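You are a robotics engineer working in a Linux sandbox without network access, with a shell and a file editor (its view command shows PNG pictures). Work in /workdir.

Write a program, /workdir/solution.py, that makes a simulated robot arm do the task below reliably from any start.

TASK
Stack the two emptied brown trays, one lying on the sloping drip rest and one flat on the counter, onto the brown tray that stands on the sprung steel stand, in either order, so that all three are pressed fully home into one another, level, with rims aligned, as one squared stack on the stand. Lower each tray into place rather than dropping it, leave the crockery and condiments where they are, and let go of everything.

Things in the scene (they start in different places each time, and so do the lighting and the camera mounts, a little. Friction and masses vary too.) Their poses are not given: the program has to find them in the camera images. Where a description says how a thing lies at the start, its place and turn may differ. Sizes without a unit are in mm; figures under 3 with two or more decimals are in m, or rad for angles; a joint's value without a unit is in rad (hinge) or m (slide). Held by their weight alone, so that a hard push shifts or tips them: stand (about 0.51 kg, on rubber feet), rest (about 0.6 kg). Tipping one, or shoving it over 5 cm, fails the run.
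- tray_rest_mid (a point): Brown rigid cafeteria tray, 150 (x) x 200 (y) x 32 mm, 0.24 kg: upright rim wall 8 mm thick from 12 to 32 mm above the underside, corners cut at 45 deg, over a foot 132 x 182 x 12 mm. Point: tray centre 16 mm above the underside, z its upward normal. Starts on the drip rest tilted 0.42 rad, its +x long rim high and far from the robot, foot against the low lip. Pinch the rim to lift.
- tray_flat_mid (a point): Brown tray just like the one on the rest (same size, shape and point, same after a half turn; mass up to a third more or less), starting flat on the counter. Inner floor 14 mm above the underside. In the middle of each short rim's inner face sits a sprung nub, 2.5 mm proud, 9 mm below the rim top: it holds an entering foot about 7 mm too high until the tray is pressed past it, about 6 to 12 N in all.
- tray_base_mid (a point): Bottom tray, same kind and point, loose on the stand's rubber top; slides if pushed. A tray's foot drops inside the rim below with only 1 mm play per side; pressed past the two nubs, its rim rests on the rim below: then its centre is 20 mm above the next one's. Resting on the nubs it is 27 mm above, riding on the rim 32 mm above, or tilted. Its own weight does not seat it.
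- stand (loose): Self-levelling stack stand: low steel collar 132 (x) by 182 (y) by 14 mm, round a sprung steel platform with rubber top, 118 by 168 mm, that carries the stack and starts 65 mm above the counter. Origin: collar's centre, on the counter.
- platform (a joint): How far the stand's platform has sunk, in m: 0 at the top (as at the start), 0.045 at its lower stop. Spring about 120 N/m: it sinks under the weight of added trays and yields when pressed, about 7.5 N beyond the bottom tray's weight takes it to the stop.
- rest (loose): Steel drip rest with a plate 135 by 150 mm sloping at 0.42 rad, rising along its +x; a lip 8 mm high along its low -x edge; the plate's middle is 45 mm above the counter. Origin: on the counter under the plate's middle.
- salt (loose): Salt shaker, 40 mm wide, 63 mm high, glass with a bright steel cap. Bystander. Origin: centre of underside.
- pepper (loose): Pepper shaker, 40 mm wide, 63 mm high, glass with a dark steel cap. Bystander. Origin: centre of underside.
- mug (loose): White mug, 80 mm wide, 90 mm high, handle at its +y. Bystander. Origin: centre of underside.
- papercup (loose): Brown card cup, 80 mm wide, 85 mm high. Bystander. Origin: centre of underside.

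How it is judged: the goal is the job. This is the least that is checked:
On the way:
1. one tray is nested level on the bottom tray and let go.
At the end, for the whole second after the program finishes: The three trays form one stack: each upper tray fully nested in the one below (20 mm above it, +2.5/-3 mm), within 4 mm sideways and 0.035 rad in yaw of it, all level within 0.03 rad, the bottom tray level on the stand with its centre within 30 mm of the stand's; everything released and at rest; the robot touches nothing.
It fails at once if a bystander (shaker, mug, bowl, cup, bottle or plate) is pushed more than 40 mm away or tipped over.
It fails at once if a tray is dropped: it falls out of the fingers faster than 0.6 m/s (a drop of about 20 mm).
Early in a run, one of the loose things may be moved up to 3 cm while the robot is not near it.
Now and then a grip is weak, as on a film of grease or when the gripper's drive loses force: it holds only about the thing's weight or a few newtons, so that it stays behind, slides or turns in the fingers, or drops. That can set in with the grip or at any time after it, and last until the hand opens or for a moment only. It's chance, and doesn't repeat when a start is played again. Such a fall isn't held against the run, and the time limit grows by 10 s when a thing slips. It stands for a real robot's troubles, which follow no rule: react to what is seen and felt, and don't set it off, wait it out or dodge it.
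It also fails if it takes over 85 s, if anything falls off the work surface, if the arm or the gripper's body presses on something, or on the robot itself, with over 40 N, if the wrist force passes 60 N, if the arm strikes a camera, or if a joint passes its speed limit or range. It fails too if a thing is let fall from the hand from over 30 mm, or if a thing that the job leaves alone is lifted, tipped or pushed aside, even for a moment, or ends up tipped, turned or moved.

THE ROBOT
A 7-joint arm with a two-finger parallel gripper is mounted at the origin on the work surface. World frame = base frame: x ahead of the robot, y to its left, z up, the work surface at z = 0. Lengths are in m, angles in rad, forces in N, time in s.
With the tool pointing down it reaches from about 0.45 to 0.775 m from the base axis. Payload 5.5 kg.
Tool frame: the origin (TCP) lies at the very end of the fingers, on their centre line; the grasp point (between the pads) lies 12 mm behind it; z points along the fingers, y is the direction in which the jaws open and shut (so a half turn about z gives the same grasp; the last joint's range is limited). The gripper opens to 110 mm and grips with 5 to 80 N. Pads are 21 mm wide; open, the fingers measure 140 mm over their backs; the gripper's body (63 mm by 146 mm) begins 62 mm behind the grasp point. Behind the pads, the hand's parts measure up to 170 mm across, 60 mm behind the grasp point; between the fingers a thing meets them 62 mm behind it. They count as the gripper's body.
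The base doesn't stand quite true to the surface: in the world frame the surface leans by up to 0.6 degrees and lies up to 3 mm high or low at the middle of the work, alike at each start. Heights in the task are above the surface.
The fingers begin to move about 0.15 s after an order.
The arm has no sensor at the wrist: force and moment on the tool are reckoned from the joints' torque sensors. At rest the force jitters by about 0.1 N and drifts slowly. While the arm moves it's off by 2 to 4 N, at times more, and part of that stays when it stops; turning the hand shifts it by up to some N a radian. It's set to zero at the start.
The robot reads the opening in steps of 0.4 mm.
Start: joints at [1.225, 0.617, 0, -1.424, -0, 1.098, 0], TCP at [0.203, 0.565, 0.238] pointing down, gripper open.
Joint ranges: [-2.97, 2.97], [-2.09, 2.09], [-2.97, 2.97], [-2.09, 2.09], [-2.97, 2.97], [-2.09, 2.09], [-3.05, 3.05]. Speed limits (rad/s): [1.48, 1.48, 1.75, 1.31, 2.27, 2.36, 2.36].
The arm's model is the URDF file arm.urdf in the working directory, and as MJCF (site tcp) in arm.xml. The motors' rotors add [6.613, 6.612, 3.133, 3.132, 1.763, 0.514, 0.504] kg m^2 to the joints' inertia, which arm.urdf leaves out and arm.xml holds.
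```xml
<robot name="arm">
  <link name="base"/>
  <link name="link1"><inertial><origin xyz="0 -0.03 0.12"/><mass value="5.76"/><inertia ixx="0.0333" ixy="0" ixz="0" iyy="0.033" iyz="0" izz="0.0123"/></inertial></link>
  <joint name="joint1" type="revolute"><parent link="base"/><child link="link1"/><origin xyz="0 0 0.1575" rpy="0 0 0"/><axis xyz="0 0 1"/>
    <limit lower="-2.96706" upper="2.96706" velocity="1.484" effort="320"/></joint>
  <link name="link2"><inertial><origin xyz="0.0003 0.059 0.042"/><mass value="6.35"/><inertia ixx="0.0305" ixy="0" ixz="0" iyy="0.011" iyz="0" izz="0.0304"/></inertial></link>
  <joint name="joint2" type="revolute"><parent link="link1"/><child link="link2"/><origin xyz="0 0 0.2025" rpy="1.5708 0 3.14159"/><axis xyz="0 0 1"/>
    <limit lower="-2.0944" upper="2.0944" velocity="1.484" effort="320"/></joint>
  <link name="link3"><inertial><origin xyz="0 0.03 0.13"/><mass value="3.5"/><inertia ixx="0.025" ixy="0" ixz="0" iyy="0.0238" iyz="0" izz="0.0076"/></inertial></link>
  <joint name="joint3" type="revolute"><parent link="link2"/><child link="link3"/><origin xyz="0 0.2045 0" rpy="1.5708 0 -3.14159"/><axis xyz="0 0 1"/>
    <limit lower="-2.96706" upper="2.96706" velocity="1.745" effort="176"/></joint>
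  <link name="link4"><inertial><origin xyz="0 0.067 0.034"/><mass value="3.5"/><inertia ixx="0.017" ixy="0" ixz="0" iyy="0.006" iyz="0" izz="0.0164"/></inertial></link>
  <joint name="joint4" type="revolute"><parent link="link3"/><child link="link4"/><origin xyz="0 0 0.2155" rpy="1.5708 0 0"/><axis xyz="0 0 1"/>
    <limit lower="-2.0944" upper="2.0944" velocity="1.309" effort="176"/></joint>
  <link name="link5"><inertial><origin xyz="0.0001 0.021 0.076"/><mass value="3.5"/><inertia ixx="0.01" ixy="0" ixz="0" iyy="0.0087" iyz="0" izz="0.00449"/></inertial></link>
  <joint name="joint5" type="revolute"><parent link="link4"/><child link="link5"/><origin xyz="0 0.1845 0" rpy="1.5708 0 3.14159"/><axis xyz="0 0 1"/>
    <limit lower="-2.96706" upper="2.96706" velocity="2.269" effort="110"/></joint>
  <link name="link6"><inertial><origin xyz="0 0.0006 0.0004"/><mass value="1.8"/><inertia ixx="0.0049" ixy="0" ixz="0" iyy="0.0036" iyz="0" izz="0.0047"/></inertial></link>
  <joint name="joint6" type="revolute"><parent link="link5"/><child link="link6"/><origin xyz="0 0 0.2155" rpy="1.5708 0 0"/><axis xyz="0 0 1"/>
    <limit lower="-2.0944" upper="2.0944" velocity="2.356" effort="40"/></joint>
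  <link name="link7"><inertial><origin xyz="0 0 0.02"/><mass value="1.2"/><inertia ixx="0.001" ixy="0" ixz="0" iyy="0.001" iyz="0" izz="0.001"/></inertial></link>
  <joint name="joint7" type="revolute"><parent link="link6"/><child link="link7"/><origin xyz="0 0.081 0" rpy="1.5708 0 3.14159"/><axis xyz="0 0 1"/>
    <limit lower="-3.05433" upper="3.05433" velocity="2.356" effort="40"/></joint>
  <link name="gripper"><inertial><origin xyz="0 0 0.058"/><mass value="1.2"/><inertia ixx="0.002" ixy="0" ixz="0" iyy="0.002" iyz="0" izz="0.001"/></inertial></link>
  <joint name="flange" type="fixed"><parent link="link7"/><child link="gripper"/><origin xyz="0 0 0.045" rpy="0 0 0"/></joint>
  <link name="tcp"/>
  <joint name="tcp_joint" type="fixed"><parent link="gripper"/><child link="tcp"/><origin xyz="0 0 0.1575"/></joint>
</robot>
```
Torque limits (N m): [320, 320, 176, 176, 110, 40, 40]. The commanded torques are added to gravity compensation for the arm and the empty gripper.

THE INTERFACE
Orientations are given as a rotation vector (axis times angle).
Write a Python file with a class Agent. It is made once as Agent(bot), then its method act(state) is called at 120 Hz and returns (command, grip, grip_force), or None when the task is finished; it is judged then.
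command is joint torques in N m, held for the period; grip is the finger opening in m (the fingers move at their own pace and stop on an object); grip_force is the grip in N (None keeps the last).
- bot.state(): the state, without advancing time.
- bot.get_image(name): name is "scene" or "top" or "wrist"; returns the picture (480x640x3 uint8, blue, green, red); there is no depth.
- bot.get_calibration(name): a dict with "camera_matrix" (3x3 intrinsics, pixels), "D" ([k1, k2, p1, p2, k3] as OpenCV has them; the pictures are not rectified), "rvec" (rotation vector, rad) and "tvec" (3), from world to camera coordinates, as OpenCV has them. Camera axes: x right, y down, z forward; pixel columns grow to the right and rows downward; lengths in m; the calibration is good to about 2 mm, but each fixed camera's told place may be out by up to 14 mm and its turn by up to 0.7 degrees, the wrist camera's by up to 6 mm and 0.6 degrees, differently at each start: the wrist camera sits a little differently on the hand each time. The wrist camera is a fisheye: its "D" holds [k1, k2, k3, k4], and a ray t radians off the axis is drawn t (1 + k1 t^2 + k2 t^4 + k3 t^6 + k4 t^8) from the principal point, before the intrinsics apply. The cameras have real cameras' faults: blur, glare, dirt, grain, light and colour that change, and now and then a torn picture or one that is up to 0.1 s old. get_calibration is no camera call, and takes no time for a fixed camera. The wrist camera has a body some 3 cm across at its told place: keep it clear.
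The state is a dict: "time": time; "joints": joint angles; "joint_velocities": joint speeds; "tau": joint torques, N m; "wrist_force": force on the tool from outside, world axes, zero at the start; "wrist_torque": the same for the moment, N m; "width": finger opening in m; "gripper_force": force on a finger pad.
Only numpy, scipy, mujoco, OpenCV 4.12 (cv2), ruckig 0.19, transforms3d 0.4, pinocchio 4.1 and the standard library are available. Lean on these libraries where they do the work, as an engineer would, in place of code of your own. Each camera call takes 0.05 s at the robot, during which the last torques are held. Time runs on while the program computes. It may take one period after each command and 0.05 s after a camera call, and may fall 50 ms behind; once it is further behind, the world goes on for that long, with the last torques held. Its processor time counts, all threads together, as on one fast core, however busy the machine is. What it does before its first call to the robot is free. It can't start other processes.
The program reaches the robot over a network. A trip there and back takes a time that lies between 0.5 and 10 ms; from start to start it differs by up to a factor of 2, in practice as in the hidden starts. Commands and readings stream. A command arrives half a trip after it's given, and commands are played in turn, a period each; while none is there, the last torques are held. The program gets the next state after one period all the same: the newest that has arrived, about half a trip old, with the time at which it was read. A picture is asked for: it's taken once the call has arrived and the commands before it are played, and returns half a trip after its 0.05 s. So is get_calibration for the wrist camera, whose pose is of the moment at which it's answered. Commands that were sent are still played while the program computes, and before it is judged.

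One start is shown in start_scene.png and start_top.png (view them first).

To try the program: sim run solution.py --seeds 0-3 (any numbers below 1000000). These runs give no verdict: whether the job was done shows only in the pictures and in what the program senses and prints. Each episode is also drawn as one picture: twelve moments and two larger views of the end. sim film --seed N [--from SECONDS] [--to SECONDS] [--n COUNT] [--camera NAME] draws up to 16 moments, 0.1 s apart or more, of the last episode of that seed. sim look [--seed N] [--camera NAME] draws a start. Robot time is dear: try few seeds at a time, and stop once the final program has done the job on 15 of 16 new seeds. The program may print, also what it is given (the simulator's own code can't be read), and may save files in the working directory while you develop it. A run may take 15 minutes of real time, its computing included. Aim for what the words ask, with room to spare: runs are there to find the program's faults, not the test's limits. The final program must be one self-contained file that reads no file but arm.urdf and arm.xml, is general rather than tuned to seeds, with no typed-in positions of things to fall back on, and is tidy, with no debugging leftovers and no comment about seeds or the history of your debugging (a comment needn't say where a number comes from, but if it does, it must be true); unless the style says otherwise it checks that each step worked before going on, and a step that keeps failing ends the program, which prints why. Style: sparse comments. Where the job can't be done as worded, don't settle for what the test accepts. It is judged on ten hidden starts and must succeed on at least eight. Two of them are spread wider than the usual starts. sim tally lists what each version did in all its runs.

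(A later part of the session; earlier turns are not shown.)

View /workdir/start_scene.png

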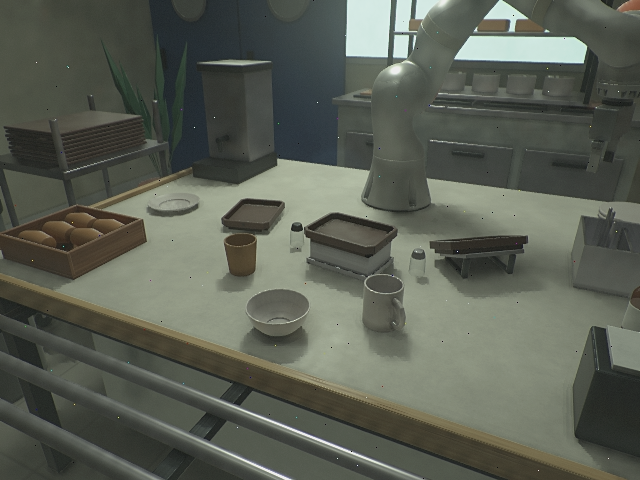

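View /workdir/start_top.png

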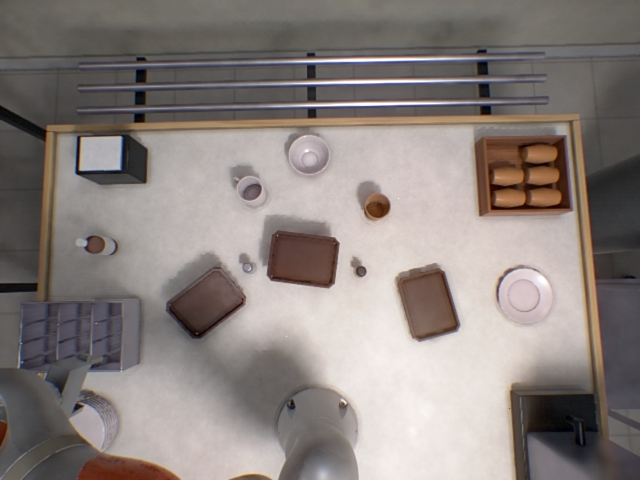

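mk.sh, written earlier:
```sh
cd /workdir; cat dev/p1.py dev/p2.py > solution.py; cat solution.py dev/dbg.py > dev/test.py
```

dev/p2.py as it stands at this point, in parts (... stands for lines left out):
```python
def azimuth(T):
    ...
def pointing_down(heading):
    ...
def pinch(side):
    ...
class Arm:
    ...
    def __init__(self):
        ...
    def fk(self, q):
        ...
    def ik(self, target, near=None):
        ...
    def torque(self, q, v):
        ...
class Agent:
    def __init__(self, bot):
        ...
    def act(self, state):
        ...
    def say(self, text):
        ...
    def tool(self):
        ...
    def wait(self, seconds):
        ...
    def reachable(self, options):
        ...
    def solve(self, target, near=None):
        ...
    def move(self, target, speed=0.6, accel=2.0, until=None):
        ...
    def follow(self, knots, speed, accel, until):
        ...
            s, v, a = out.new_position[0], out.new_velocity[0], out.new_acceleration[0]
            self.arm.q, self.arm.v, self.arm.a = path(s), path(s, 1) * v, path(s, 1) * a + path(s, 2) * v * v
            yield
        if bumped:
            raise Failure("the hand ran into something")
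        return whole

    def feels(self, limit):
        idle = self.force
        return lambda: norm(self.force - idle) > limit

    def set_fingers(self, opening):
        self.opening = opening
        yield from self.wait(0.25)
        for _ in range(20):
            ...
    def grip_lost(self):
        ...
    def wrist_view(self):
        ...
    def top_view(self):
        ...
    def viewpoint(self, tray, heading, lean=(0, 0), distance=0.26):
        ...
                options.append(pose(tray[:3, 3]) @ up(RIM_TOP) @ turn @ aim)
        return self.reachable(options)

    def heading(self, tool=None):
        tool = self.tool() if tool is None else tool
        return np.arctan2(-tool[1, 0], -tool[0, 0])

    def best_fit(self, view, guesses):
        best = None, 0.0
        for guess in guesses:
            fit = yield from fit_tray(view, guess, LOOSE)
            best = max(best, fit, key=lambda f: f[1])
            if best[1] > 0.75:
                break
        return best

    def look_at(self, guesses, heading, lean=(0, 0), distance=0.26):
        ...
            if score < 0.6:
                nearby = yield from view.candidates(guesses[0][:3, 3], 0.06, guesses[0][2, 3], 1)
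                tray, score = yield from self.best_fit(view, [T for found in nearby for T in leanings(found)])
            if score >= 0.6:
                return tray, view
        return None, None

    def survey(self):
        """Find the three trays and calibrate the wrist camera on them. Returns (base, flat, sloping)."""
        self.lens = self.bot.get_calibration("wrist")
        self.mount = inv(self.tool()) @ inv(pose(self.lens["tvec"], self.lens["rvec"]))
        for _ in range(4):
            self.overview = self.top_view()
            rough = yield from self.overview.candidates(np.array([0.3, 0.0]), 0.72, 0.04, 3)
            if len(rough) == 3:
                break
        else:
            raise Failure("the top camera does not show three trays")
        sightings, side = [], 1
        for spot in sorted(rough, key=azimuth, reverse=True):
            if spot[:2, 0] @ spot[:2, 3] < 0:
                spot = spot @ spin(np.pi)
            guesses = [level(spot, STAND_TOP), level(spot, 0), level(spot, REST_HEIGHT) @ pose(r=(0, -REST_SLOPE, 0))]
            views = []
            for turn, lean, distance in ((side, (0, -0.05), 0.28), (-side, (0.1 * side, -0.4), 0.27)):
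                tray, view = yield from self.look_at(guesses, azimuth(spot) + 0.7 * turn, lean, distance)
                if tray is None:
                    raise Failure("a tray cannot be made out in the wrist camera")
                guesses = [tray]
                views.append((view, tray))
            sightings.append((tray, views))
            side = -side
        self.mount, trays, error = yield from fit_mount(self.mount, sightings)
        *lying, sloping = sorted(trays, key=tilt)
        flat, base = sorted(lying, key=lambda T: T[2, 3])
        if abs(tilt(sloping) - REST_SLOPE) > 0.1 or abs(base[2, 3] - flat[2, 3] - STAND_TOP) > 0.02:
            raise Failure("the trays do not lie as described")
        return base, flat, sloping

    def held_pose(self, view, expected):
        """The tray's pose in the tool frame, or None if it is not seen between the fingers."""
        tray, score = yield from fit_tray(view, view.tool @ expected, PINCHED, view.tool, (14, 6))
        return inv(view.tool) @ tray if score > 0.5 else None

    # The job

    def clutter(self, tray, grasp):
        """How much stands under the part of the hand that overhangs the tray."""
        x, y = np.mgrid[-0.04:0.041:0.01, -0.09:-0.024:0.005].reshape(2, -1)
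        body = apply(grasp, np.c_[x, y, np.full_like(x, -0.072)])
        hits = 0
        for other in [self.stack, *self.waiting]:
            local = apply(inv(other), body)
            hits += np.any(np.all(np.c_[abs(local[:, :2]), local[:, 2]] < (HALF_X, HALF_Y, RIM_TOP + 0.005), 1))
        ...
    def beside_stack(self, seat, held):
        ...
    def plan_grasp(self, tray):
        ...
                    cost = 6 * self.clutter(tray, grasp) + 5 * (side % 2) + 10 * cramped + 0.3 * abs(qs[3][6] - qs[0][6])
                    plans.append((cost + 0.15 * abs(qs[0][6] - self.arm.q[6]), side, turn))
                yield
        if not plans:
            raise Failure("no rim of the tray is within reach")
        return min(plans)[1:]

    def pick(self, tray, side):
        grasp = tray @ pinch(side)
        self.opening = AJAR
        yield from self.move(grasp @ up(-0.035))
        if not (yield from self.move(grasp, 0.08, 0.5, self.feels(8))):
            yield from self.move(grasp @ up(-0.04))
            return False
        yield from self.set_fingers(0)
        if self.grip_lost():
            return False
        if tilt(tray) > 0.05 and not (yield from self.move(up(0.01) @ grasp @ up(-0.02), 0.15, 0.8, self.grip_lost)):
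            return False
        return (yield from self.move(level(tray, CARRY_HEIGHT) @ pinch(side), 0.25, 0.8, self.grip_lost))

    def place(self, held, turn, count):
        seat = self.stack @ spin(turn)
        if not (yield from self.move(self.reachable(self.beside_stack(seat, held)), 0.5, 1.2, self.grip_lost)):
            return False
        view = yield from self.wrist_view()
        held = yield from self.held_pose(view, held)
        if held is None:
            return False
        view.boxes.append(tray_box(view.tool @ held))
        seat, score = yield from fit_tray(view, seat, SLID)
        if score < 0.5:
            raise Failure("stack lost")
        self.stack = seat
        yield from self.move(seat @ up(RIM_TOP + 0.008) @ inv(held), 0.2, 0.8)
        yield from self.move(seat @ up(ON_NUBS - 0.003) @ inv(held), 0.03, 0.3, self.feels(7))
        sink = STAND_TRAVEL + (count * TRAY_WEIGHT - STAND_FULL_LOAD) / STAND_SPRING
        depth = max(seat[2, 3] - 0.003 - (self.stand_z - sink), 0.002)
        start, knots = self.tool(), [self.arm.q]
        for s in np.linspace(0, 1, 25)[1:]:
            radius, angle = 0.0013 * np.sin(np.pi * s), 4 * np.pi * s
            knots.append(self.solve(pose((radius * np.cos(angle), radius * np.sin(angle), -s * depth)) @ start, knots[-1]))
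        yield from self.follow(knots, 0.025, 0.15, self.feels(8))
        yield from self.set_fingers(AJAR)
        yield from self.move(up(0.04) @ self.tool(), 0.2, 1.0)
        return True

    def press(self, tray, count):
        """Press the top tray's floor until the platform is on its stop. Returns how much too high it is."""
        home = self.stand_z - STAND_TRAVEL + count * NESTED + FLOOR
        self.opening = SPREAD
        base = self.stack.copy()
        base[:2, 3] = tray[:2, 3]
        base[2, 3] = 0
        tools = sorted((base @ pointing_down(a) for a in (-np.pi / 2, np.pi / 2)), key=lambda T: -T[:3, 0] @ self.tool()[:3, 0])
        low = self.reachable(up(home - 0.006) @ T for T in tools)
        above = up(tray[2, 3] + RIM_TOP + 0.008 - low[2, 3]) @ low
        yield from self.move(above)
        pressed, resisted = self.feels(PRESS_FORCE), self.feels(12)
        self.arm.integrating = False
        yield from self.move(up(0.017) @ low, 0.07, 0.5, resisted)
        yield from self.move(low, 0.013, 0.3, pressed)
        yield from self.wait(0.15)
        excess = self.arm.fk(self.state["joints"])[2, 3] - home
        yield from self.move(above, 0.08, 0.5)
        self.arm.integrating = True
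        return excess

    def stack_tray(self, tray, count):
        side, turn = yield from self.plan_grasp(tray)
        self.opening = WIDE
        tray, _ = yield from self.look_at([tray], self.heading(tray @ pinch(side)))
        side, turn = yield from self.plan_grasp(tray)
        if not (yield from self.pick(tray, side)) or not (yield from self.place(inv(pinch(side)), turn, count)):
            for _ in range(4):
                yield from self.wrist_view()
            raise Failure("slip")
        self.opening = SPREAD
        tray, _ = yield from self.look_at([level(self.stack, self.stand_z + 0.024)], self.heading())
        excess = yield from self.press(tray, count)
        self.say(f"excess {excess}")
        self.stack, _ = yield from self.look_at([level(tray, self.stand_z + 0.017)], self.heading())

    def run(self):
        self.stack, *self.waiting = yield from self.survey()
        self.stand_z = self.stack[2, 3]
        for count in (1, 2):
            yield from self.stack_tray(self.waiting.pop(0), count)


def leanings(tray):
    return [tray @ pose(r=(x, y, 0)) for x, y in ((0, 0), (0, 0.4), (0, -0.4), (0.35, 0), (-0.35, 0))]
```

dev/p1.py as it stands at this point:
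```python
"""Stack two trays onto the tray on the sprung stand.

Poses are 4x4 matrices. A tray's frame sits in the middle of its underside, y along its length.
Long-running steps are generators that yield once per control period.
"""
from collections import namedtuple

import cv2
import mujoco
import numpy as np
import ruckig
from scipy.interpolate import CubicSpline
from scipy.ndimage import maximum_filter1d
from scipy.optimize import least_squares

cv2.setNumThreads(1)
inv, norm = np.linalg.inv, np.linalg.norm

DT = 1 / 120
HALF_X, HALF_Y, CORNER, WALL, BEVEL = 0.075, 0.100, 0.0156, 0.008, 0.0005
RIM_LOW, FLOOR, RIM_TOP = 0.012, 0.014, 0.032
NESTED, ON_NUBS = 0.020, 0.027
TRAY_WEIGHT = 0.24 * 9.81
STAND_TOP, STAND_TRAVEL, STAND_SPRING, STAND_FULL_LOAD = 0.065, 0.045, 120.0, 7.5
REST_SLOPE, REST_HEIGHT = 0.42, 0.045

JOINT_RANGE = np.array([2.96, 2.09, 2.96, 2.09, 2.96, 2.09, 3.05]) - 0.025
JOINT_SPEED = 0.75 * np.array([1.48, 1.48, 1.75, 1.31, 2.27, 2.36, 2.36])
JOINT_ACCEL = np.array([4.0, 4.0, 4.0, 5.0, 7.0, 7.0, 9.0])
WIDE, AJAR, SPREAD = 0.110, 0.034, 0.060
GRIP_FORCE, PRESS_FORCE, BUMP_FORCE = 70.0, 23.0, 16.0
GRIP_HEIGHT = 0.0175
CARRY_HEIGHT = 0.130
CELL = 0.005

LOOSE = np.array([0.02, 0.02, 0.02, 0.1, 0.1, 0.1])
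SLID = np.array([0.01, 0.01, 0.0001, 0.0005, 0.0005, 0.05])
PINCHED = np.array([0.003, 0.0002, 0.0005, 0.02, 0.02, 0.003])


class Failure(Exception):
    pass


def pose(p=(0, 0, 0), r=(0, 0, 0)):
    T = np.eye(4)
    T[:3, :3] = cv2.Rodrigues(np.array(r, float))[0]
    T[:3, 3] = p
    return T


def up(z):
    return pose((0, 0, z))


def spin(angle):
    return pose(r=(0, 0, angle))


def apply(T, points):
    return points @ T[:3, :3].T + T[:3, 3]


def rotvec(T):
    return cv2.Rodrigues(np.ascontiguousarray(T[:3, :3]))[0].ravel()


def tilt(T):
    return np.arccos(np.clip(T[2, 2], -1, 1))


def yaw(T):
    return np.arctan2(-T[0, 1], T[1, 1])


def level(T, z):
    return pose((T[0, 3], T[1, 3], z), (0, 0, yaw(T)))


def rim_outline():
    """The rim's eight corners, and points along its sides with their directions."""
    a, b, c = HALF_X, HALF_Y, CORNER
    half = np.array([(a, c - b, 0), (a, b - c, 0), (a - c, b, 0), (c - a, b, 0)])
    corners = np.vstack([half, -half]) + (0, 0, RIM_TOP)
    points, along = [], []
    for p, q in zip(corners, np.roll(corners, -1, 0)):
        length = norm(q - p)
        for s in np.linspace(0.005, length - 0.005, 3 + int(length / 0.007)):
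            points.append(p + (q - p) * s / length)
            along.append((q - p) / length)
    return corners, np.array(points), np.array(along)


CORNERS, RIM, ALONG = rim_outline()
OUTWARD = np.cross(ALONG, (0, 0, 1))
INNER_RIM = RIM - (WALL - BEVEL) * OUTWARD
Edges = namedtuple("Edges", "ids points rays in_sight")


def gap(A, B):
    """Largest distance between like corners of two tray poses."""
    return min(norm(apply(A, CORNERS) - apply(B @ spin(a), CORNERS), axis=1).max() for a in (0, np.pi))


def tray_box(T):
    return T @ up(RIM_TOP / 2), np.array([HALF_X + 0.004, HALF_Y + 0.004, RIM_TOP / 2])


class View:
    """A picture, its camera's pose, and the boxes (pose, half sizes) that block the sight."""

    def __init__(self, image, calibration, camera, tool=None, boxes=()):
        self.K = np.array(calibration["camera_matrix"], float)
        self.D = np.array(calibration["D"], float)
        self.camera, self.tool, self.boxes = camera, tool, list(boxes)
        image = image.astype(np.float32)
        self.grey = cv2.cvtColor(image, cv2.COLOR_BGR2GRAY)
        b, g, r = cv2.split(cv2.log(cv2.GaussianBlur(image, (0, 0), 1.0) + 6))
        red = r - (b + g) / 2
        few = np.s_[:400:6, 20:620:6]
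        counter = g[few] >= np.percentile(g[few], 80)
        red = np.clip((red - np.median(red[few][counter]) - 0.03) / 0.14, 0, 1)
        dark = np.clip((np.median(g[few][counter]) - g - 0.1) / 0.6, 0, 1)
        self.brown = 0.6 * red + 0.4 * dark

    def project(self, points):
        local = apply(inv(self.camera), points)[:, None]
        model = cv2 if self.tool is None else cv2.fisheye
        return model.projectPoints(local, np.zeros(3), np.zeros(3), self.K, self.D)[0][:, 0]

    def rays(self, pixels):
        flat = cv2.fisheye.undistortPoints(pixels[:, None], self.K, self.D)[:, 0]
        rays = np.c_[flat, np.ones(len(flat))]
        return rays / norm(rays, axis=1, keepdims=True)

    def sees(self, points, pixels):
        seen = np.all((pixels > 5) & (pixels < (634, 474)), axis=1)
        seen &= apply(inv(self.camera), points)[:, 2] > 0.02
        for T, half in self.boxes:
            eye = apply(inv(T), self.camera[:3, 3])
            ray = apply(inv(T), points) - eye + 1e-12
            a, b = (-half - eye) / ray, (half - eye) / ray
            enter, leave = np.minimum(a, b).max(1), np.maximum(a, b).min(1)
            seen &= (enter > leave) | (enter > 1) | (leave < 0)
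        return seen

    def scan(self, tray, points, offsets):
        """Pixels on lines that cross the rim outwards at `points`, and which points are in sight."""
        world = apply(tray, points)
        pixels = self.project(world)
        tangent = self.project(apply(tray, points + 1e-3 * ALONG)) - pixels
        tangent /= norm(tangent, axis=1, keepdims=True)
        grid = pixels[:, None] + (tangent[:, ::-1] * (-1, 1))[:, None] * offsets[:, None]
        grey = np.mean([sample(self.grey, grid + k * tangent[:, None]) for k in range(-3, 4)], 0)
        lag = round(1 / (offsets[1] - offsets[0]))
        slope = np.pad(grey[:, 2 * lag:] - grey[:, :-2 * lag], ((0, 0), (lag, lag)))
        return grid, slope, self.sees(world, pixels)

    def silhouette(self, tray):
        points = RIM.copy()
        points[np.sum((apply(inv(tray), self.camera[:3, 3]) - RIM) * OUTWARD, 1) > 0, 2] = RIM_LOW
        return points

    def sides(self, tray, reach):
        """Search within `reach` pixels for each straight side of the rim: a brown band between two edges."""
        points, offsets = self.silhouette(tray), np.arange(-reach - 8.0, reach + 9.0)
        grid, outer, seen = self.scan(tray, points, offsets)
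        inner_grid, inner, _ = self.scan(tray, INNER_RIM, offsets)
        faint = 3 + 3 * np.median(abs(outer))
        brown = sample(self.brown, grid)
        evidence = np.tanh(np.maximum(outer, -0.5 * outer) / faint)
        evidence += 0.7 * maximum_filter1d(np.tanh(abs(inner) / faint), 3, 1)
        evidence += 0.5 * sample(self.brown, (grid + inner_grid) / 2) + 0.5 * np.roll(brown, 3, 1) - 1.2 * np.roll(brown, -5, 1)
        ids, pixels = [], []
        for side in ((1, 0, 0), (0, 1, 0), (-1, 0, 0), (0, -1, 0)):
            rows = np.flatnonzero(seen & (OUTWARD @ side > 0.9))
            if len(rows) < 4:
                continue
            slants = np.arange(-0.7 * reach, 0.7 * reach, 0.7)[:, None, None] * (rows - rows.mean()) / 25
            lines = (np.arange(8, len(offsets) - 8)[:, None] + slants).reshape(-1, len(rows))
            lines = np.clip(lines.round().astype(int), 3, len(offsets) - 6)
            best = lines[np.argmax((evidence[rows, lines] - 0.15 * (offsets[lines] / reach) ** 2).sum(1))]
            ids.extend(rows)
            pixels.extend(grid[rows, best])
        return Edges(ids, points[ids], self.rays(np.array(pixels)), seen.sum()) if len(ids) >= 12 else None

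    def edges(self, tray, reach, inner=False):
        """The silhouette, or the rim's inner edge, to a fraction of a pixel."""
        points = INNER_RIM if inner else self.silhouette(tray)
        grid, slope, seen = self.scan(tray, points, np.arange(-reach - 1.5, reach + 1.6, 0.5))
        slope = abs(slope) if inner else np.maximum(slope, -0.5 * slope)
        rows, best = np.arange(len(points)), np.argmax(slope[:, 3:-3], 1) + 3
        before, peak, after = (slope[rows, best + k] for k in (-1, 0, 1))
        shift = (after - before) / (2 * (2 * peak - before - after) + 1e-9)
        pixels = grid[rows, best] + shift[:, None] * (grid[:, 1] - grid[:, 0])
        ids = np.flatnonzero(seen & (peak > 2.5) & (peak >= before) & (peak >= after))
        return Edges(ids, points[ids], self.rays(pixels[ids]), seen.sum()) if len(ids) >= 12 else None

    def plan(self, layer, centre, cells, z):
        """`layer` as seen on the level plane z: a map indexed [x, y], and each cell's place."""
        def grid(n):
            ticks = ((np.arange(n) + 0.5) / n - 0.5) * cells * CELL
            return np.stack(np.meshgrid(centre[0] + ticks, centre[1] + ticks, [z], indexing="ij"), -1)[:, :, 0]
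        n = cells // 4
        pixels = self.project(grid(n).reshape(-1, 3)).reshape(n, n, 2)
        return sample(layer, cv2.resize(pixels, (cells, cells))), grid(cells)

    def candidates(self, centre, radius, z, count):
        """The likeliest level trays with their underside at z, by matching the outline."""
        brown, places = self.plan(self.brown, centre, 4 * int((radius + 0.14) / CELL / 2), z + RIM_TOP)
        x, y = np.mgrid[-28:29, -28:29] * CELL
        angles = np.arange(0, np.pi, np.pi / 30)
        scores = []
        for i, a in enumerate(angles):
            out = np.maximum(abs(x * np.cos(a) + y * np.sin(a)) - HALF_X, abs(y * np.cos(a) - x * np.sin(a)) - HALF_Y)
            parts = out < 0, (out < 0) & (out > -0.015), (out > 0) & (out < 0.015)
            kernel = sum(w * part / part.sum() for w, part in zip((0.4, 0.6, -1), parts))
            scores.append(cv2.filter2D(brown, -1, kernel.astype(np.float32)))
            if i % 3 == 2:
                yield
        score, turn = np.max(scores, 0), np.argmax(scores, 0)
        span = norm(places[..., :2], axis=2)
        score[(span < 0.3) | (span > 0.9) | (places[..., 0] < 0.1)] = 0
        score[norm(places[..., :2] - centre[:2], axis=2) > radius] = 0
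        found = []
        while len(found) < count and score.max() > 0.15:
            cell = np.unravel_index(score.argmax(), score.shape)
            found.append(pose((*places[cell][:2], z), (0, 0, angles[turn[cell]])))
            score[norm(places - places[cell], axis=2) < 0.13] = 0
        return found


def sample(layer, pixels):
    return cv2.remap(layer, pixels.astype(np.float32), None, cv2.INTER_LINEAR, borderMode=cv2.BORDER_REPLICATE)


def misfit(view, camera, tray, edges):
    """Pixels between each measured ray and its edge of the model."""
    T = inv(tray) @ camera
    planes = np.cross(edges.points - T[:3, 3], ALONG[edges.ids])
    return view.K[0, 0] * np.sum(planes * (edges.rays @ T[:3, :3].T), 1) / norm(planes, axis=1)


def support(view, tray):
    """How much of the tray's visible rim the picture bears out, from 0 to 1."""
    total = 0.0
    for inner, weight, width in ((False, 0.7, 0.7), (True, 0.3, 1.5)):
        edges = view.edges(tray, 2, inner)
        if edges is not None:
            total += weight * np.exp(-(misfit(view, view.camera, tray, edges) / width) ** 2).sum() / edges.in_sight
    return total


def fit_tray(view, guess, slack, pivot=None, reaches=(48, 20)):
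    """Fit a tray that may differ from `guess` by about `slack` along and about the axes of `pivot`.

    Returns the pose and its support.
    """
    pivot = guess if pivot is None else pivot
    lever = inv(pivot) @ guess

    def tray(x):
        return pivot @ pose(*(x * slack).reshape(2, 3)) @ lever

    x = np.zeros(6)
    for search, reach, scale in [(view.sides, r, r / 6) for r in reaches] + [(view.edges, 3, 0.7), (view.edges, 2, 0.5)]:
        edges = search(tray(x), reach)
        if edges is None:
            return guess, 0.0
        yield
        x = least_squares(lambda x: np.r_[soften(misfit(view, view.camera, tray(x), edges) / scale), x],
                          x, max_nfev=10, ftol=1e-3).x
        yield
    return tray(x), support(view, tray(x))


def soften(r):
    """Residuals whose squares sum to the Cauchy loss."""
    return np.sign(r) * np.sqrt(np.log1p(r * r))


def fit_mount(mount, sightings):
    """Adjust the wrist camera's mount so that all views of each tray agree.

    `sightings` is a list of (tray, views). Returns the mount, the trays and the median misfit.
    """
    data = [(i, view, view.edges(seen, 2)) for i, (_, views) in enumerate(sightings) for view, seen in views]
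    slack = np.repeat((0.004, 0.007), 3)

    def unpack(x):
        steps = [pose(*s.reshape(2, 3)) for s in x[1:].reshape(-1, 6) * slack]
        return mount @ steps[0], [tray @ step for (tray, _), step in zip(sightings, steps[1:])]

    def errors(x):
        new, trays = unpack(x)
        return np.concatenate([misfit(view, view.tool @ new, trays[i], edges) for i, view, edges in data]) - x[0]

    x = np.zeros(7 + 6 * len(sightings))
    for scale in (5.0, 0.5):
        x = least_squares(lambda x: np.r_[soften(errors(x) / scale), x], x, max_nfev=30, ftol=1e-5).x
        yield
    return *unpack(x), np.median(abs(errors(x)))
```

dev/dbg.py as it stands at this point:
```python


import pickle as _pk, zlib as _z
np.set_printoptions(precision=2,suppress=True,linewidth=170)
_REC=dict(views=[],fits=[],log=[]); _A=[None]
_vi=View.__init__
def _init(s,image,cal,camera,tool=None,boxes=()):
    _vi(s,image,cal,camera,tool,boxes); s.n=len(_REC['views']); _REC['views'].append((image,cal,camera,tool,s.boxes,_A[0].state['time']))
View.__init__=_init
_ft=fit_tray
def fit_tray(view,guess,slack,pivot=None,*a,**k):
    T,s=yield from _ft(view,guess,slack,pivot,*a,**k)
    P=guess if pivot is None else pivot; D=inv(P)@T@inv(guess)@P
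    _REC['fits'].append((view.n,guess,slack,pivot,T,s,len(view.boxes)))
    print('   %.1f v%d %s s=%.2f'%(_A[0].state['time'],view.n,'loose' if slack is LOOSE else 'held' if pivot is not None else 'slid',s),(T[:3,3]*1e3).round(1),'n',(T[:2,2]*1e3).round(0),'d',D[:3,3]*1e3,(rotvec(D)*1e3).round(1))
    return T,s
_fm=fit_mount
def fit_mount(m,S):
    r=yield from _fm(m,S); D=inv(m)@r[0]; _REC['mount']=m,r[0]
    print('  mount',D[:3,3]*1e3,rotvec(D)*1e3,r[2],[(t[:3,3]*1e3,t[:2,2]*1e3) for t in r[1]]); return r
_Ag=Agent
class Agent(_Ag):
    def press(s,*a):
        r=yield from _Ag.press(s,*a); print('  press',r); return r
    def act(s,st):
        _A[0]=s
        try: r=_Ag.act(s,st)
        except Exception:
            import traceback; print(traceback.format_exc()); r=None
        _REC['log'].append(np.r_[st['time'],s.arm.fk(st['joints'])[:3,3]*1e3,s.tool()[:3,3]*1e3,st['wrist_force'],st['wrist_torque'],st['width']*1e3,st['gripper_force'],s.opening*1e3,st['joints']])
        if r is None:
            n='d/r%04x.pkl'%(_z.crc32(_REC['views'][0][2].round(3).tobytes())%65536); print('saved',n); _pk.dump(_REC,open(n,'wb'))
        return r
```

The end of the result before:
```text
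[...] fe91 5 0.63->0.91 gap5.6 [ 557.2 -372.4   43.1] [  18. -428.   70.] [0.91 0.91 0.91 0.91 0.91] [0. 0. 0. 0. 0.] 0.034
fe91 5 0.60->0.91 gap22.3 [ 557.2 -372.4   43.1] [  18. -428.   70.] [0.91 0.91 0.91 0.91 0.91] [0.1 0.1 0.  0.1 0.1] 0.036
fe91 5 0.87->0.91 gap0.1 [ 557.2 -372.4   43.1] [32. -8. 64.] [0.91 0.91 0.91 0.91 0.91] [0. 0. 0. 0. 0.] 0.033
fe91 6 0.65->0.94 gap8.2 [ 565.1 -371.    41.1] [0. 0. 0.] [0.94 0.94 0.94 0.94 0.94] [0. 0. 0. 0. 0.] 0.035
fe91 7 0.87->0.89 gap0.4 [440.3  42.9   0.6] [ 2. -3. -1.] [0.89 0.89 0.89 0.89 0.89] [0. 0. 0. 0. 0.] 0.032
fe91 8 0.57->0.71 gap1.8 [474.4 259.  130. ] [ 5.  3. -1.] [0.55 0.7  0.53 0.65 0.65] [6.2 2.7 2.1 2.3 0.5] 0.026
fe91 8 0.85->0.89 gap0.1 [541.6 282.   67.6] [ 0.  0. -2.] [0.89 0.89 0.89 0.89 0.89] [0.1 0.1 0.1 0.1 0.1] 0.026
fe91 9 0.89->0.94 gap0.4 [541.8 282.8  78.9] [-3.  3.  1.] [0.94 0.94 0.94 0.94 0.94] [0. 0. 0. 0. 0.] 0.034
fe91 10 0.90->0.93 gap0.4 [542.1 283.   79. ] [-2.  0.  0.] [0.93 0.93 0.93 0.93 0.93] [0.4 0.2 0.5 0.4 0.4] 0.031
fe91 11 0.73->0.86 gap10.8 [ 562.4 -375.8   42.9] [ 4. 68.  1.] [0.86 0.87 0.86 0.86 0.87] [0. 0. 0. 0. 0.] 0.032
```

```bash
cd /workdir; python3 - <<'E'
s=open('dev/p2.py').read()
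a=s.index("    def best_fit"); b=s.index("    def survey")
s=s[:a]+'''    def known(self, tray):
        """Whether this is the stack itself, or a tray that waits its turn."""
        others = [] if self.stack is None else [self.stack, *self.waiting]
        return any(norm(tray[:2, 3] - T[:2, 3]) < 0.07 and tray[2, 3] < T[2, 3] + 0.005 for T in others)

    def best_fit(self, view, guesses, any_tray):
        best = None, 0.68
        for guess in guesses:
            tray, score = yield from fit_tray(view, guess, LOOSE)
            if score > best[1] and (any_tray or not self.known(tray)):
                best = tray, score
            if best[1] > 0.82:
                break
        return best[0]

    def look_at(self, guesses, heading, lean=(0, 0), distance=0.26, any_tray=True):
        """Measure a tray from above. Returns its pose, or None, and the view."""
        for attempt in range(3 if any_tray else 1):
            yield from self.move(self.viewpoint(guesses[0], heading + 0.3 * attempt, lean, distance + 0.02 * attempt))
            view = yield from self.wrist_view()
            tray = yield from self.best_fit(view, guesses, any_tray)
            if tray is None:
                nearby = yield from view.candidates(guesses[0][:3, 3], 0.06, guesses[0][2, 3], 1)
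                tray = yield from self.best_fit(view, leanings(nearby), any_tray)
            if tray is not None:
                break
        return tray, view

    def search(self, near):
        """Find a tray that has left the fingers."""
        self.opening = WIDE
        if self.tool()[2, 3] < 0.17:
            yield from self.move(up(0.17 - self.tool()[2, 3]) @ self.tool())
        for turn, distance in ((0, 0.42), (0.7, 0.5), (-0.7, 0.5)):
            yield from self.move(self.viewpoint(level(near, 0), self.heading() + turn, distance=distance))
            view = yield from self.wrist_view()
            for z in (0.01, 0.08):
                spots = yield from view.candidates(near[:3, 3], 0.25, z, 3)
                tray = yield from self.best_fit(view, leanings(spots), False)
                if tray is not None:
                    return tray
        raise Failure("the tray that slipped cannot be found")

'''+s[b:]
a=s.index("    def held_pose"); b=s.index("    # The job")
s=s[:a]+'''    def held_pose(self, view, expected):
        """The tray's pose in the tool frame, or None if it does not sit well between the fingers."""
        guess = view.tool @ expected
        close, close_score = yield from fit_tray(view, guess, PINCHED, view.tool, ())
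        slipped, slipped_score = yield from fit_tray(view, guess, SLIPPED, view.tool)
        tray, score = (slipped, slipped_score) if slipped_score > close_score + 0.12 else (close, close_score)
        held = inv(view.tool) @ tray
        return held if score > 0.5 and gap(held, expected) < 0.02 else None

'''+s[b:]
a=s.index("    def pick(self")
s=s[:a]+'''    def pick(self, tray, side):
        """Pinch the rim and lift the tray level. Returns its pose in the tool frame, or None."""
        grasp = tray @ pinch(side)
        self.opening = AJAR
        yield from self.move(grasp @ up(-0.03))
        if not (yield from self.move(grasp, 0.04, 0.4, self.feels(7))):
            return None
        yield from self.set_fingers(0)
        lifts = [up(0.01) @ grasp @ up(-0.02)] * bool(tilt(tray) > 0.05) + [self.lifted(tray) @ pinch(side)]
        for target in lifts:
            if self.grip_lost() or not (yield from self.move(target, 0.25, 0.8, self.grip_lost)):
                return None
        view = yield from self.wrist_view()
        return (yield from self.held_pose(view, inv(pinch(side))))

    def lifted(self, tray):
        return level(tray, max(CARRY_HEIGHT, tray[2, 3] + 0.035))

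    def place(self, held, turn):
        """Line the held tray up with the stack, lower it until it is borne, and let go."""
        seat = self.stack @ spin(turn)
        for attempt in range(3):
            beside = self.reachable(self.beside_stack(seat, held)) @ up(-0.01 * attempt)
            if not (yield from self.move(beside, 0.5, 1.2, self.grip_lost)):
                return False
            view = yield from self.wrist_view()
            seen = yield from self.held_pose(view, held)
            view.boxes.append(tray_box(view.tool @ (held if seen is None else seen)))
            found, score = yield from fit_tray(view, seat, SLID)
            if score > 0.65:
                moved, seat = gap(seat, found), found
                if seen is not None and moved < 0.015:
                    break
        else:
            return False
        self.stack, grip = seat, inv(seen)
        if not (yield from self.move(seat @ up(RIM_TOP + 0.005) @ grip, 0.2, 0.8, self.grip_lost)):
            return False
        yield from self.wait(0.15)
        yield from self.move(seat @ grip, 0.015, 0.2, self.feels(5, "z"))
        yield from self.let_go()
        return True

    def let_go(self):
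        yield from self.set_fingers(AJAR)
        yield from self.move(self.tool() @ up(-0.03), 0.25, 1.5)

    def press(self, tray):
        """Press the tray's floor until all is firm. Returns the floor's height under that load."""
        self.opening = SPREAD
        centre = self.stack.copy()
        centre[:3, 3] = tray[:3, 3]
        square = sorted((centre @ pointing_down(a) for a in (-np.pi / 2, np.pi / 2)),
                        key=lambda T: -T[:3, 0] @ self.tool()[:3, 0])
        leaning = [pose(tray[:3, 3]) @ pointing_down(azimuth(tray)) @ pose(r=(0, a, 0)) for a in (0.12, -0.12, 0.25, -0.25)]
        depth = STAND_TRAVEL + RIM_LOW
        low = self.reachable(up(FLOOR - depth) @ T for T in square + leaning)
        above = up(depth + 0.028) @ low
        yield from self.move(above)
        yield from self.move(up(depth + 0.004 + 0.045 * tilt(tray)) @ low, 0.1, 1.0)
        yield from self.wait(0.1)
        firm, still_firm = self.feels(PRESS_FORCE, "z"), self.feels(PRESS_FORCE - 2, "z")
        self.arm.integrating = False
        for speed in (0.013, 0.008, 0.008, 0.008, 0.008):
            yield from self.move(low, speed, 0.2, firm)
            yield from self.wait(0.2)
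            if still_firm():
                break
        else:
            raise Failure("the stack does not bear the press")
        tool = self.arm.fk(self.state["joints"])
        yield from self.move(above, 0.08, 0.4, lambda: False)
        self.arm.integrating = True
        return tool[2, 3] - 0.0105 * abs(tool[2, 0])

    def on_stack(self, tray, lean):
        offset = inv(self.stack) @ tray
        return np.all(abs(offset[:2, 3]) < 0.003) and abs(offset[0, 1]) < 0.025 and tilt(offset) < lean

    def stack_tray(self, tray, floor):
        """Add a tray to the stack, whose top floor presses down to the height `floor`. Returns the new height."""
        for _ in range(5):
            side, _ = yield from self.plan_grasp(tray)
            self.opening = WIDE
            seen, _ = yield from self.look_at([tray], self.heading(tray @ pinch(side)), any_tray=False)
            if seen is None:
                tray = yield from self.search(tray)
                continue
            side, turn = yield from self.plan_grasp(seen)
            held = yield from self.pick(seen, side)
            if held is None or not (yield from self.place(held, turn)):
                self.say("the tray is not held well; taking it anew")
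                near = self.tool() @ inv(pinch(side))
                yield from self.set_down()
                tray = yield from self.search(near)
                continue
            self.opening = SPREAD
            tray, _ = yield from self.look_at([self.stack @ up(NESTED)], self.heading())
            if tray is not None and self.on_stack(tray, 0.13):
                pressed = yield from self.press(tray)
                tray, _ = yield from self.look_at([level(tray, tray[2, 3])], self.heading())
                self.say(f"the tray is {1000 * (pressed - floor):.1f} mm above the one below")
                if tray is not None and self.on_stack(tray, 0.02) and abs(pressed - floor - NESTED) < 0.0018:
                    self.stack = tray
                    return pressed
            self.say("the tray is not home; taking it anew")
            if tray is None:
                tray = yield from self.search(self.stack)
        raise Failure("a tray would not go home in five tries")

    def set_down(self):
        yield from self.wrist_view()
        yield from self.let_go()

    def run(self):
        self.stack, *self.waiting = yield from self.survey()
        base, _ = yield from self.look_at([self.stack], azimuth(self.stack))
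        if base is None:
            raise Failure("the bottom tray cannot be made out")
        self.stack = base
        floor = yield from self.press(base)
        while self.waiting:
            floor = yield from self.stack_tray(self.waiting.pop(0), floor)
        self.say("the stack is complete")


def leanings(trays):
    return [T @ pose(r=(x, y, 0)) for x, y in ((0, 0), (0, 0.45), (0, -0.45), (0.35, 0), (-0.35, 0)) for T in trays]
'''
s=s.replace('''    def feels(self, limit):
        idle = self.force
        return lambda: norm(self.force - idle) > limit''','''    def feels(self, limit, axes="xyz"):
        idle, which = self.force, ["xyz".index(axis) for axis in axes]
        return lambda: norm((self.force - idle)[which]) > limit''')
open('dev/p2.py','w').write(s)
s=open('dev/p1.py').read()
s=s.replace("PINCHED = np.array([0.003, 0.0002, 0.0005, 0.02, 0.02, 0.003])","PINCHED = np.array([0.0003, 0.00005, 0.0002, 0.004, 0.002, 0.0005])\nSLIPPED = np.array([0.004, 0.0002, 0.002, 0.05, 0.05, 0.002])")
s=s.replace("70.0, 23.0, 16.0","70.0, 18.0, 16.0")
open('dev/p1.py','w').write(s)
s=open('dev/dbg.py').read()
s=s.replace("    def act(","""    def let_go(s):
        print('  let_go %.1f rel %.1f w %.1f gf %.1f'%(s.state['time'],1e3*(s.tool()[2,3]-GRIP_HEIGHT-s.stack[2,3]),s.state['width']*1e3,s.state['gripper_force'])); yield from _Ag.let_go(s)
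    def act(""")
s=s.replace("    print('   %.1f v%d","    if s<.8 or slack is not LOOSE or _A[0].stack is not None: print('   %.1f v%d").replace("'held' if pivot","'slip' if slack is SLIPPED else 'held' if pivot")
open('dev/dbg.py','w').write(s)
E
sh dev/mk.sh; sim run dev/test.py --seeds 2-4
```

```text
seed 2: ran (49.03 s, 0.26 s of it while the program computed)
  peaks (forces smoothed over 0.04 s; joint_speed as a share of its limit): {'wrist_N': 18.93, 'joint_speed': 0.75}
  printed:
      mount [ 0.08 -4.7  -4.44] [ 1.88 -6.59 -4.68] 0.0944398551078644 [(array([537.83, 324.66,  48.41]), array([-361.08,  198.78])), (array([440.88, -85.87,  66.68]), array([-6.56, -3.65])), (array([ 378.27, -437.11,   -0.73]), array([ 0.8 , -6.98]))]
       11.6 v7 loose s=0.91 [440.8 -85.9  66.7] n [-6. -6.] d [-0.04 -0.02 -0.  ] [ 2.2  0.4 -0.1]
      press 0.07196801943826014
       18.3 v8 loose s=0.93 [ 378.2 -437.3   -0.7] n [ 2. -9.] d [ 0.14 -0.14  0.02] [-0.7  2.2 -0.5]
       21.6 v9 held s=0.57 [ 377.9 -437.3  129.6] n [0. 4.] d [0.24 0.05 0.16] [ 4.5  0.6 -0.2]
       21.7 v9 slip s=0.79 [ 378.1 -437.9  127.3] n [-1. 26.] d [ 0.23 -0.15  0.83] [26.4  2.1  2.2]
       23.4 v10 held s=0.70 [369.8 -89.1 131.3] n [-6. -6.] d [0.02 0.09 0.06] [-0.8 -0.3 -0.3]
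       23.4 v10 slip s=0.72 [369.7 -89.  130.9] n [-1. -9.] d [-0.02  0.15  0.8 ] [-5.7 -2.7 -0.4]
       23.5 v10 slid s=0.85 [440.8 -85.9  66.7] n [-6. -6.] d [-0.06 -0.07  0.01] [-0.  -0.   0.2]
      let_go 26.2 rel 12.9 w 7.5 gf 70.0
       28.0 v11 loose s=0.91 [440.9 -85.9  78. ] n [ 6. -5.] d [ 0.15  0.11 -8.73] [-2.4 11.8  0. ]
      press 0.09197487797367694
       32.2 v12 loose s=0.91 [440.9 -85.9  78. ] n [ 3. -4.] d [0.05 0.02 0.04] [3.7 3.1 0.1]
     32.2 s: the tray is 20.0 mm above the one below
       33.7 v13 loose s=0.92 [537.8 324.6  48.1] n [-358.  199.] d [-0.09 -0.04 -0.28] [-1.9  2.9  0.1]
       37.4 v14 held s=0.78 [537.9 324.5 130. ] n [-1. -0.] d [ 0.1  -0.05 -0.06] [ 1.2 -0.8  0.3]
       37.5 v14 slip s=0.82 [538.1 324.5 131. ] n [-22.   4.] d [ 0.25  0.11 -2.47] [21.2 -7.1  1.5]
       39.1 v15 held s=0.69 [369.9 -88.9 130.2] n [ 3. -4.] d [-0.15  0.05  0.02] [-0.   0.5 -0.5]
       39.2 v15 slip s=0.74 [369.9 -88.9 130.3] n [ 2. -4.] d [-0.31  0.05 -0.03] [ 0.2  0.6 -2.3]
       39.3 v15 slid s=0.89 [441.2 -86.   78. ] n [ 3. -4.] d [ 0.33 -0.07  0.  ] [ 0. -0. -0.]
      let_go 41.1 rel 23.7 w 7.5 gf 70.0
       42.9 v16 loose s=0.90 [440.7 -85.9 101.2] n [-30.   3.] d [-0.59  0.14  3.24] [ -2.7 -32.9  -2.2]
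      press 0.11185256842762589
       47.7 v17 loose s=0.90 [440.8 -86.   96.9] n [ 4. -0.] d [ 0.08 -0.09 -4.38] [-0.5  4.1 -0.1]
     47.7 s: the tray is 19.9 mm above the one below
     47.7 s: the stack is complete
    saved d/rda8d.pkl
seed 3: ran (57.02 s, 0.24 s of it while the program computed)
  peaks (forces smoothed over 0.04 s; joint_speed as a share of its limit): {'wrist_N': 18.85, 'joint_speed': 0.75}
  printed:
      mount [-1.23 -1.27  0.12] [ 2.67  5.05 -2.57] 0.11054488076489227 [(array([557.69, 367.97,  69.22]), array([ 1.99, -4.16])), (array([587.4 ,  -2.63,   1.49]), array([-2.47, -7.72])), (array([ 411.12, -432.91,   43.81]), array([-407.63,   42.63]))]
       12.4 v7 loose s=0.94 [557.7 368.   68.9] n [ 2. -2.] d [ 0.02 -0.02 -0.33] [-2.2  0.5  0.5]
      press 0.07443449573073027
       18.2 v8 loose s=0.88 [587.2  -2.7   1.3] n [ 5. -2.] d [-0.13 -0.14 -0.15] [-8.1  4.5  0.5]
     20.7 s: the tray is not held well; taking it anew
      let_go 20.9 rel -42.5 w 0.4 gf 0.0
       23.4 v10 loose s=0.93 [586.9  -3.1   1.1] n [ 2. -5.] d [-1.15 -2.81 -8.93] [ -4.1  -3.7 -32.5]
       24.5 v11 loose s=0.87 [586.9  -2.9   1.3] n [ 4. -3.] d [ 0.06 -0.21  0.25] [ 3.4 -1.4  0.4]
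       27.8 v12 held s=0.70 [586.7  -3.1 129.8] n [-1.  2.] d [0.22 0.11 0.08] [ 2.3  1.1 -0.9]
       27.9 v12 slip s=0.84 [586.8  -3.2 130.8] n [-17.   8.] d [ 0.25  0.31 -2.14] [19.1 -0.2 -2.2]
       29.5 v13 held s=0.63 [487.9 354.8 131.4] n [ 3. -1.] d [-0.03  0.05  0.08] [-0.3  0.6 -0. ]
       29.6 v13 slip s=0.75 [487.5 354.7 130.4] n [20.  8.] d [-0.08  0.1   2.35] [-17.8   9.2   0.5]
       29.6 v13 slid s=0.90 [558.  368.1  68.9] n [ 2. -2.] d [-0.27 -0.14  0.01] [ 0.   0.  -0.7]
      let_go 32.3 rel 10.1 w 7.5 gf 70.0
       34.2 v14 loose s=0.89 [558.2 368.2  82.9] n [-2. -2.] d [-0.17 -0.15 -6.04] [0.4 4.  0.7]
      press 0.09441087883255095
       38.3 v15 loose s=0.88 [558.3 368.3  82.9] n [-3. -1.] d [-0.14 -0.09  0.  ] [-0.6  2.6  0.9]
     38.3 s: the tray is 20.0 mm above the one below
       40.5 v16 loose s=0.85 [ 411.2 -433.    43.6] n [-408.   40.] d [-0.03 -0.06 -0.18] [ 3.  -0.2 -0.4]
       44.9 v17 held s=0.70 [ 411.2 -432.6  129.8] n [ 2. -1.] d [0.31 0.11 0.07] [ 1.4  1.1 -0.9]
       45.0 v17 slip s=0.86 [ 411.2 -432.4  130.7] n [12. -9.] d [ 0.36  0.26 -1.54] [12.6  7.6 -1.7]
       47.5 v18 held s=0.63 [488.4 355.  135.5] n [-1.  0.] d [-0.03  0.07  0.07] [-1.3  0.8 -0.1]
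       47.6 v18 slip s=0.70 [488.2 355.  134.9] n [7. 5.] d [-0.04  0.22  1.18] [-9.6  5.   0.3]
       47.7 v18 slid s=0.89 [558.5 368.5  82.9] n [-3. -1.] d [-0.21 -0.22  0.  ] [-0.  0. -2.]
      let_go 50.0 rel 16.2 w 7.5 gf 70.0
       51.8 v19 loose s=0.87 [558.5 368.7  99.6] n [-1. -3.] d [-0.   -0.16 -3.23] [-2.7 -1.3  1.8]
      press 0.11440457423999564
       55.7 v20 loose s=0.87 [558.5 368.7  99.6] n [-2. -4.] d [-0.04 -0.02  0.  ] [-3.6  2.4 -0.3]
     55.7 s: the tray is 20.0 mm above the one below
     55.7 s: the stack is complete
    saved d/rf878.pkl
seed 4: ran (50.03 s, 0.26 s of it while the program computed)
  peaks (forces smoothed over 0.04 s; joint_speed as a share of its limit): {'wrist_N': 18.88, 'joint_speed': 0.75}
  printed:
       1.8 v1 loose s=0.64 [586.9 311.6  30. ] n [-354.   95.] d [  9.38   1.05 -35.04] [ -13.2 -375.2  -34.8]
       1.9 v1 loose s=0.64 [586.9 311.6  29.9] n [-354.   96.] d [ 9.38  1.04 29.92] [ -13.8 -374.8  -34.7]
       1.9 v1 loose s=0.71 [586.5 309.4  42.8] n [-463.  115.] d [ 7.7  -1.16 -5.85] [-15.4 -77.3 -33.1]
       3.7 v2 loose s=0.59 [589.7 311.8  34.9] n [-295.   77.] d [-1.52  3.06 -8.14] [ -3.3 187.7   1.9]
       3.9 v2 loose s=0.46 [580.3 306.9  52.3] n [244. -58.] d [2.59 5.69 9.51] [  -1.  -253.1  -37. ]
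       4.0 v2 loose s=0.59 [589.7 311.8  34.9] n [-295.   77.] d [-1.64 -1.03 -9.54] [  16.1 -140.7  -32.4]
       4.0 v2 loose s=0.46 [580.  310.1  58.3] n [300. -76.] d [ 9.92  2.63 12.43] [-13.8 135.1 -33.3]
       4.1 v2 loose s=0.59 [589.7 311.8  34.8] n [-291.   76.] d [-5.59 -3.72 -7.12] [-338.4  296.5  -88.6]
       4.2 v2 loose s=0.58 [589.7 311.8  34.8] n [-291.   74.] d [-5.59  1.72 -7.9 ] [354.2 308.1  18.3]
       5.0 v3 loose s=0.59 [589.8 312.7  34.7] n [-284.   77.] d [-1.71  4.02 -8.28] [ -6.7 198.7   1.7]
       5.1 v3 loose s=0.59 [589.8 312.7  34.7] n [-281.   77.] d [-5.52 -1.97 -8.12] [ 11.6 295.3 -36.3]
       5.2 v3 loose s=0.59 [589.8 312.7  34.7] n [-284.   77.] d [-1.49 -2.01 -9.7 ] [  19.3 -151.5  -32.7]
       5.2 v3 loose s=0.46 [574.  307.   77.6] n [ 396. -102.] d [22.98  6.91 27.51] [-17.5  28.5 -31.1]
       5.3 v3 loose s=0.59 [589.8 312.7  34.7] n [-281.   78.] d [-5.53 -4.62 -6.96] [-334.9  286.1  -87.6]
       5.4 v3 loose s=0.59 [589.8 312.7  34.7] n [-281.   76.] d [-5.53  0.91 -8.32] [358.2 299.1  15.8]
      mount [-0.16  0.4  -6.73] [-0.41  0.59  1.58] 0.13750531850129516 [(array([588.42, 310.58,  47.71]), array([-393.49,  101.86])), (array([522.92,  77.22,  67.1 ]), array([ 3.08, -5.85])), (array([ 484.53, -256.12,    0.04]), array([ 6.64, -9.23]))]
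       14.1 v9 loose s=0.89 [522.9  77.3  67.1] n [ 3. -1.] d [-0.01  0.07 -0.01] [-4.7 -0.8  0.9]
      press 0.0728071173817425
       20.0 v10 loose s=0.86 [ 484.4 -256.     0.1] n [ 8. -2.] d [-0.17  0.06  0.03] [-7.3 -1.3 -0.3]
       23.3 v11 held s=0.65 [ 484.3 -256.   129.9] n [-1.  1.] d [-0.06  0.08  0.01] [ 1.6  0.4 -0.7]
       23.3 v11 slip s=0.69 [ 485.8 -256.1  127.7] n [-63.  15.] d [-0.13 -0.05 -2.2 ] [ 64.3 -11.    2.2]
       24.8 v12 held s=0.63 [451.9  74.  130.3] n [ 2. -1.] d [0.11 0.08 0.02] [ 0.5  0.3 -0.5]
       24.9 v12 slip s=0.66 [451.9  74.2 130.8] n [-14.  -9.] d [ 0.2   0.34 -1.65] [ 15.7 -10.4  -0.2]
       25.0 v12 slid s=0.89 [523.2  77.5  67.1] n [ 3. -1.] d [0.21 0.21 0.01] [-0. -0. -1.]
      let_go 27.4 rel 15.4 w 7.5 gf 70.0
       29.2 v13 loose s=0.90 [522.9  77.3  78.1] n [4. 5.] d [-0.28 -0.18 -9.04] [-6.   0.5  2.8]
      press 0.09275900148568068
       33.4 v14 loose s=0.90 [523.1  77.3  78.1] n [0. 5.] d [ 0.2   0.03 -0.01] [-5.3 -0.6  0.5]
     33.4 s: the tray is 20.0 mm above the one below
       34.6 v15 loose s=0.67 [587.2 311.2  46.6] n [-432.  111.] d [-1.7   0.26 -0.43] [  0.9 -44.2   0.4]
       34.8 v15 loose s=0.67 [587.2 311.2  46.4] n [-431.  111.] d [-1.76  1.43 -1.27] [-13.3 460.6  66.1]
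       34.8 v15 loose s=0.67 [587.2 311.2  46.6] n [-432.  111.] d [-1.1   1.44 -1.78] [-27.9  12.4  60.8]
       34.9 v15 loose s=0.47 [579.7 309.9  74.9] n [ 594. -147.] d [16.28  4.94 22.27] [  37.9 -208.1   55.7]
       35.0 v15 loose s=0.71 [587.  310.8  48.5] n [-449.  114.] d [-1.77  1.96  0.14] [-358.5  488.   -19.1]
       35.0 v15 loose s=0.45 [581.8 312.   28.6] n [179. -47.] d [  3.6    8.72 -17.19] [ 353.4 -195.9   34.5]
       38.8 v16 held s=0.59 [587.2 310.7 128.8] n [-12.   4.] d [0.06 0.06 0.3 ] [12.8  1.5 -0.1]
       38.9 v16 slip s=0.62 [588.  310.8 124.4] n [-44.  21.] d [-0.21 -0.05  2.18] [48.5  9.4  3.3]
       40.5 v17 held s=0.58 [452.   73.9 130.9] n [0. 6.] d [0.07 0.07 0.07] [-0.5  0.6 -0. ]
       40.5 v17 slip s=0.53 [452.7  74.4 126.4] n [-32.   4.] d [-0.23  0.01  2.36] [31.3 -4.9  3.5]
       40.6 v17 slid s=0.92 [523.4  77.7  78.1] n [0. 5.] d [-0.26 -0.37  0.  ] [-0.1  0.  -1.9]
      let_go 42.2 rel 27.4 w 7.5 gf 69.7
       44.1 v18 loose s=0.89 [522.2  77.4 102.9] n [48.  4.] d [1.15 0.48 4.82] [  4.3 -48.1   2.5]
      press 0.11271523134640567
       48.7 v19 loose s=0.89 [522.2  77.6  97.6] n [3. 4.] d [-0.04 -0.17 -5.26] [ 4.  -2.1 -1.5]
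     48.7 s: the tray is 20.0 mm above the one below
     48.7 s: the stack is complete
    saved d/rb87b.pkl
seed 2 drawn, picture: /workdir/pics/film_7_2.png
seed 3 drawn, picture: /workdir/pics/film_7_3.png
seed 4 drawn, picture: /workdir/pics/film_7_4.png
3 run
```

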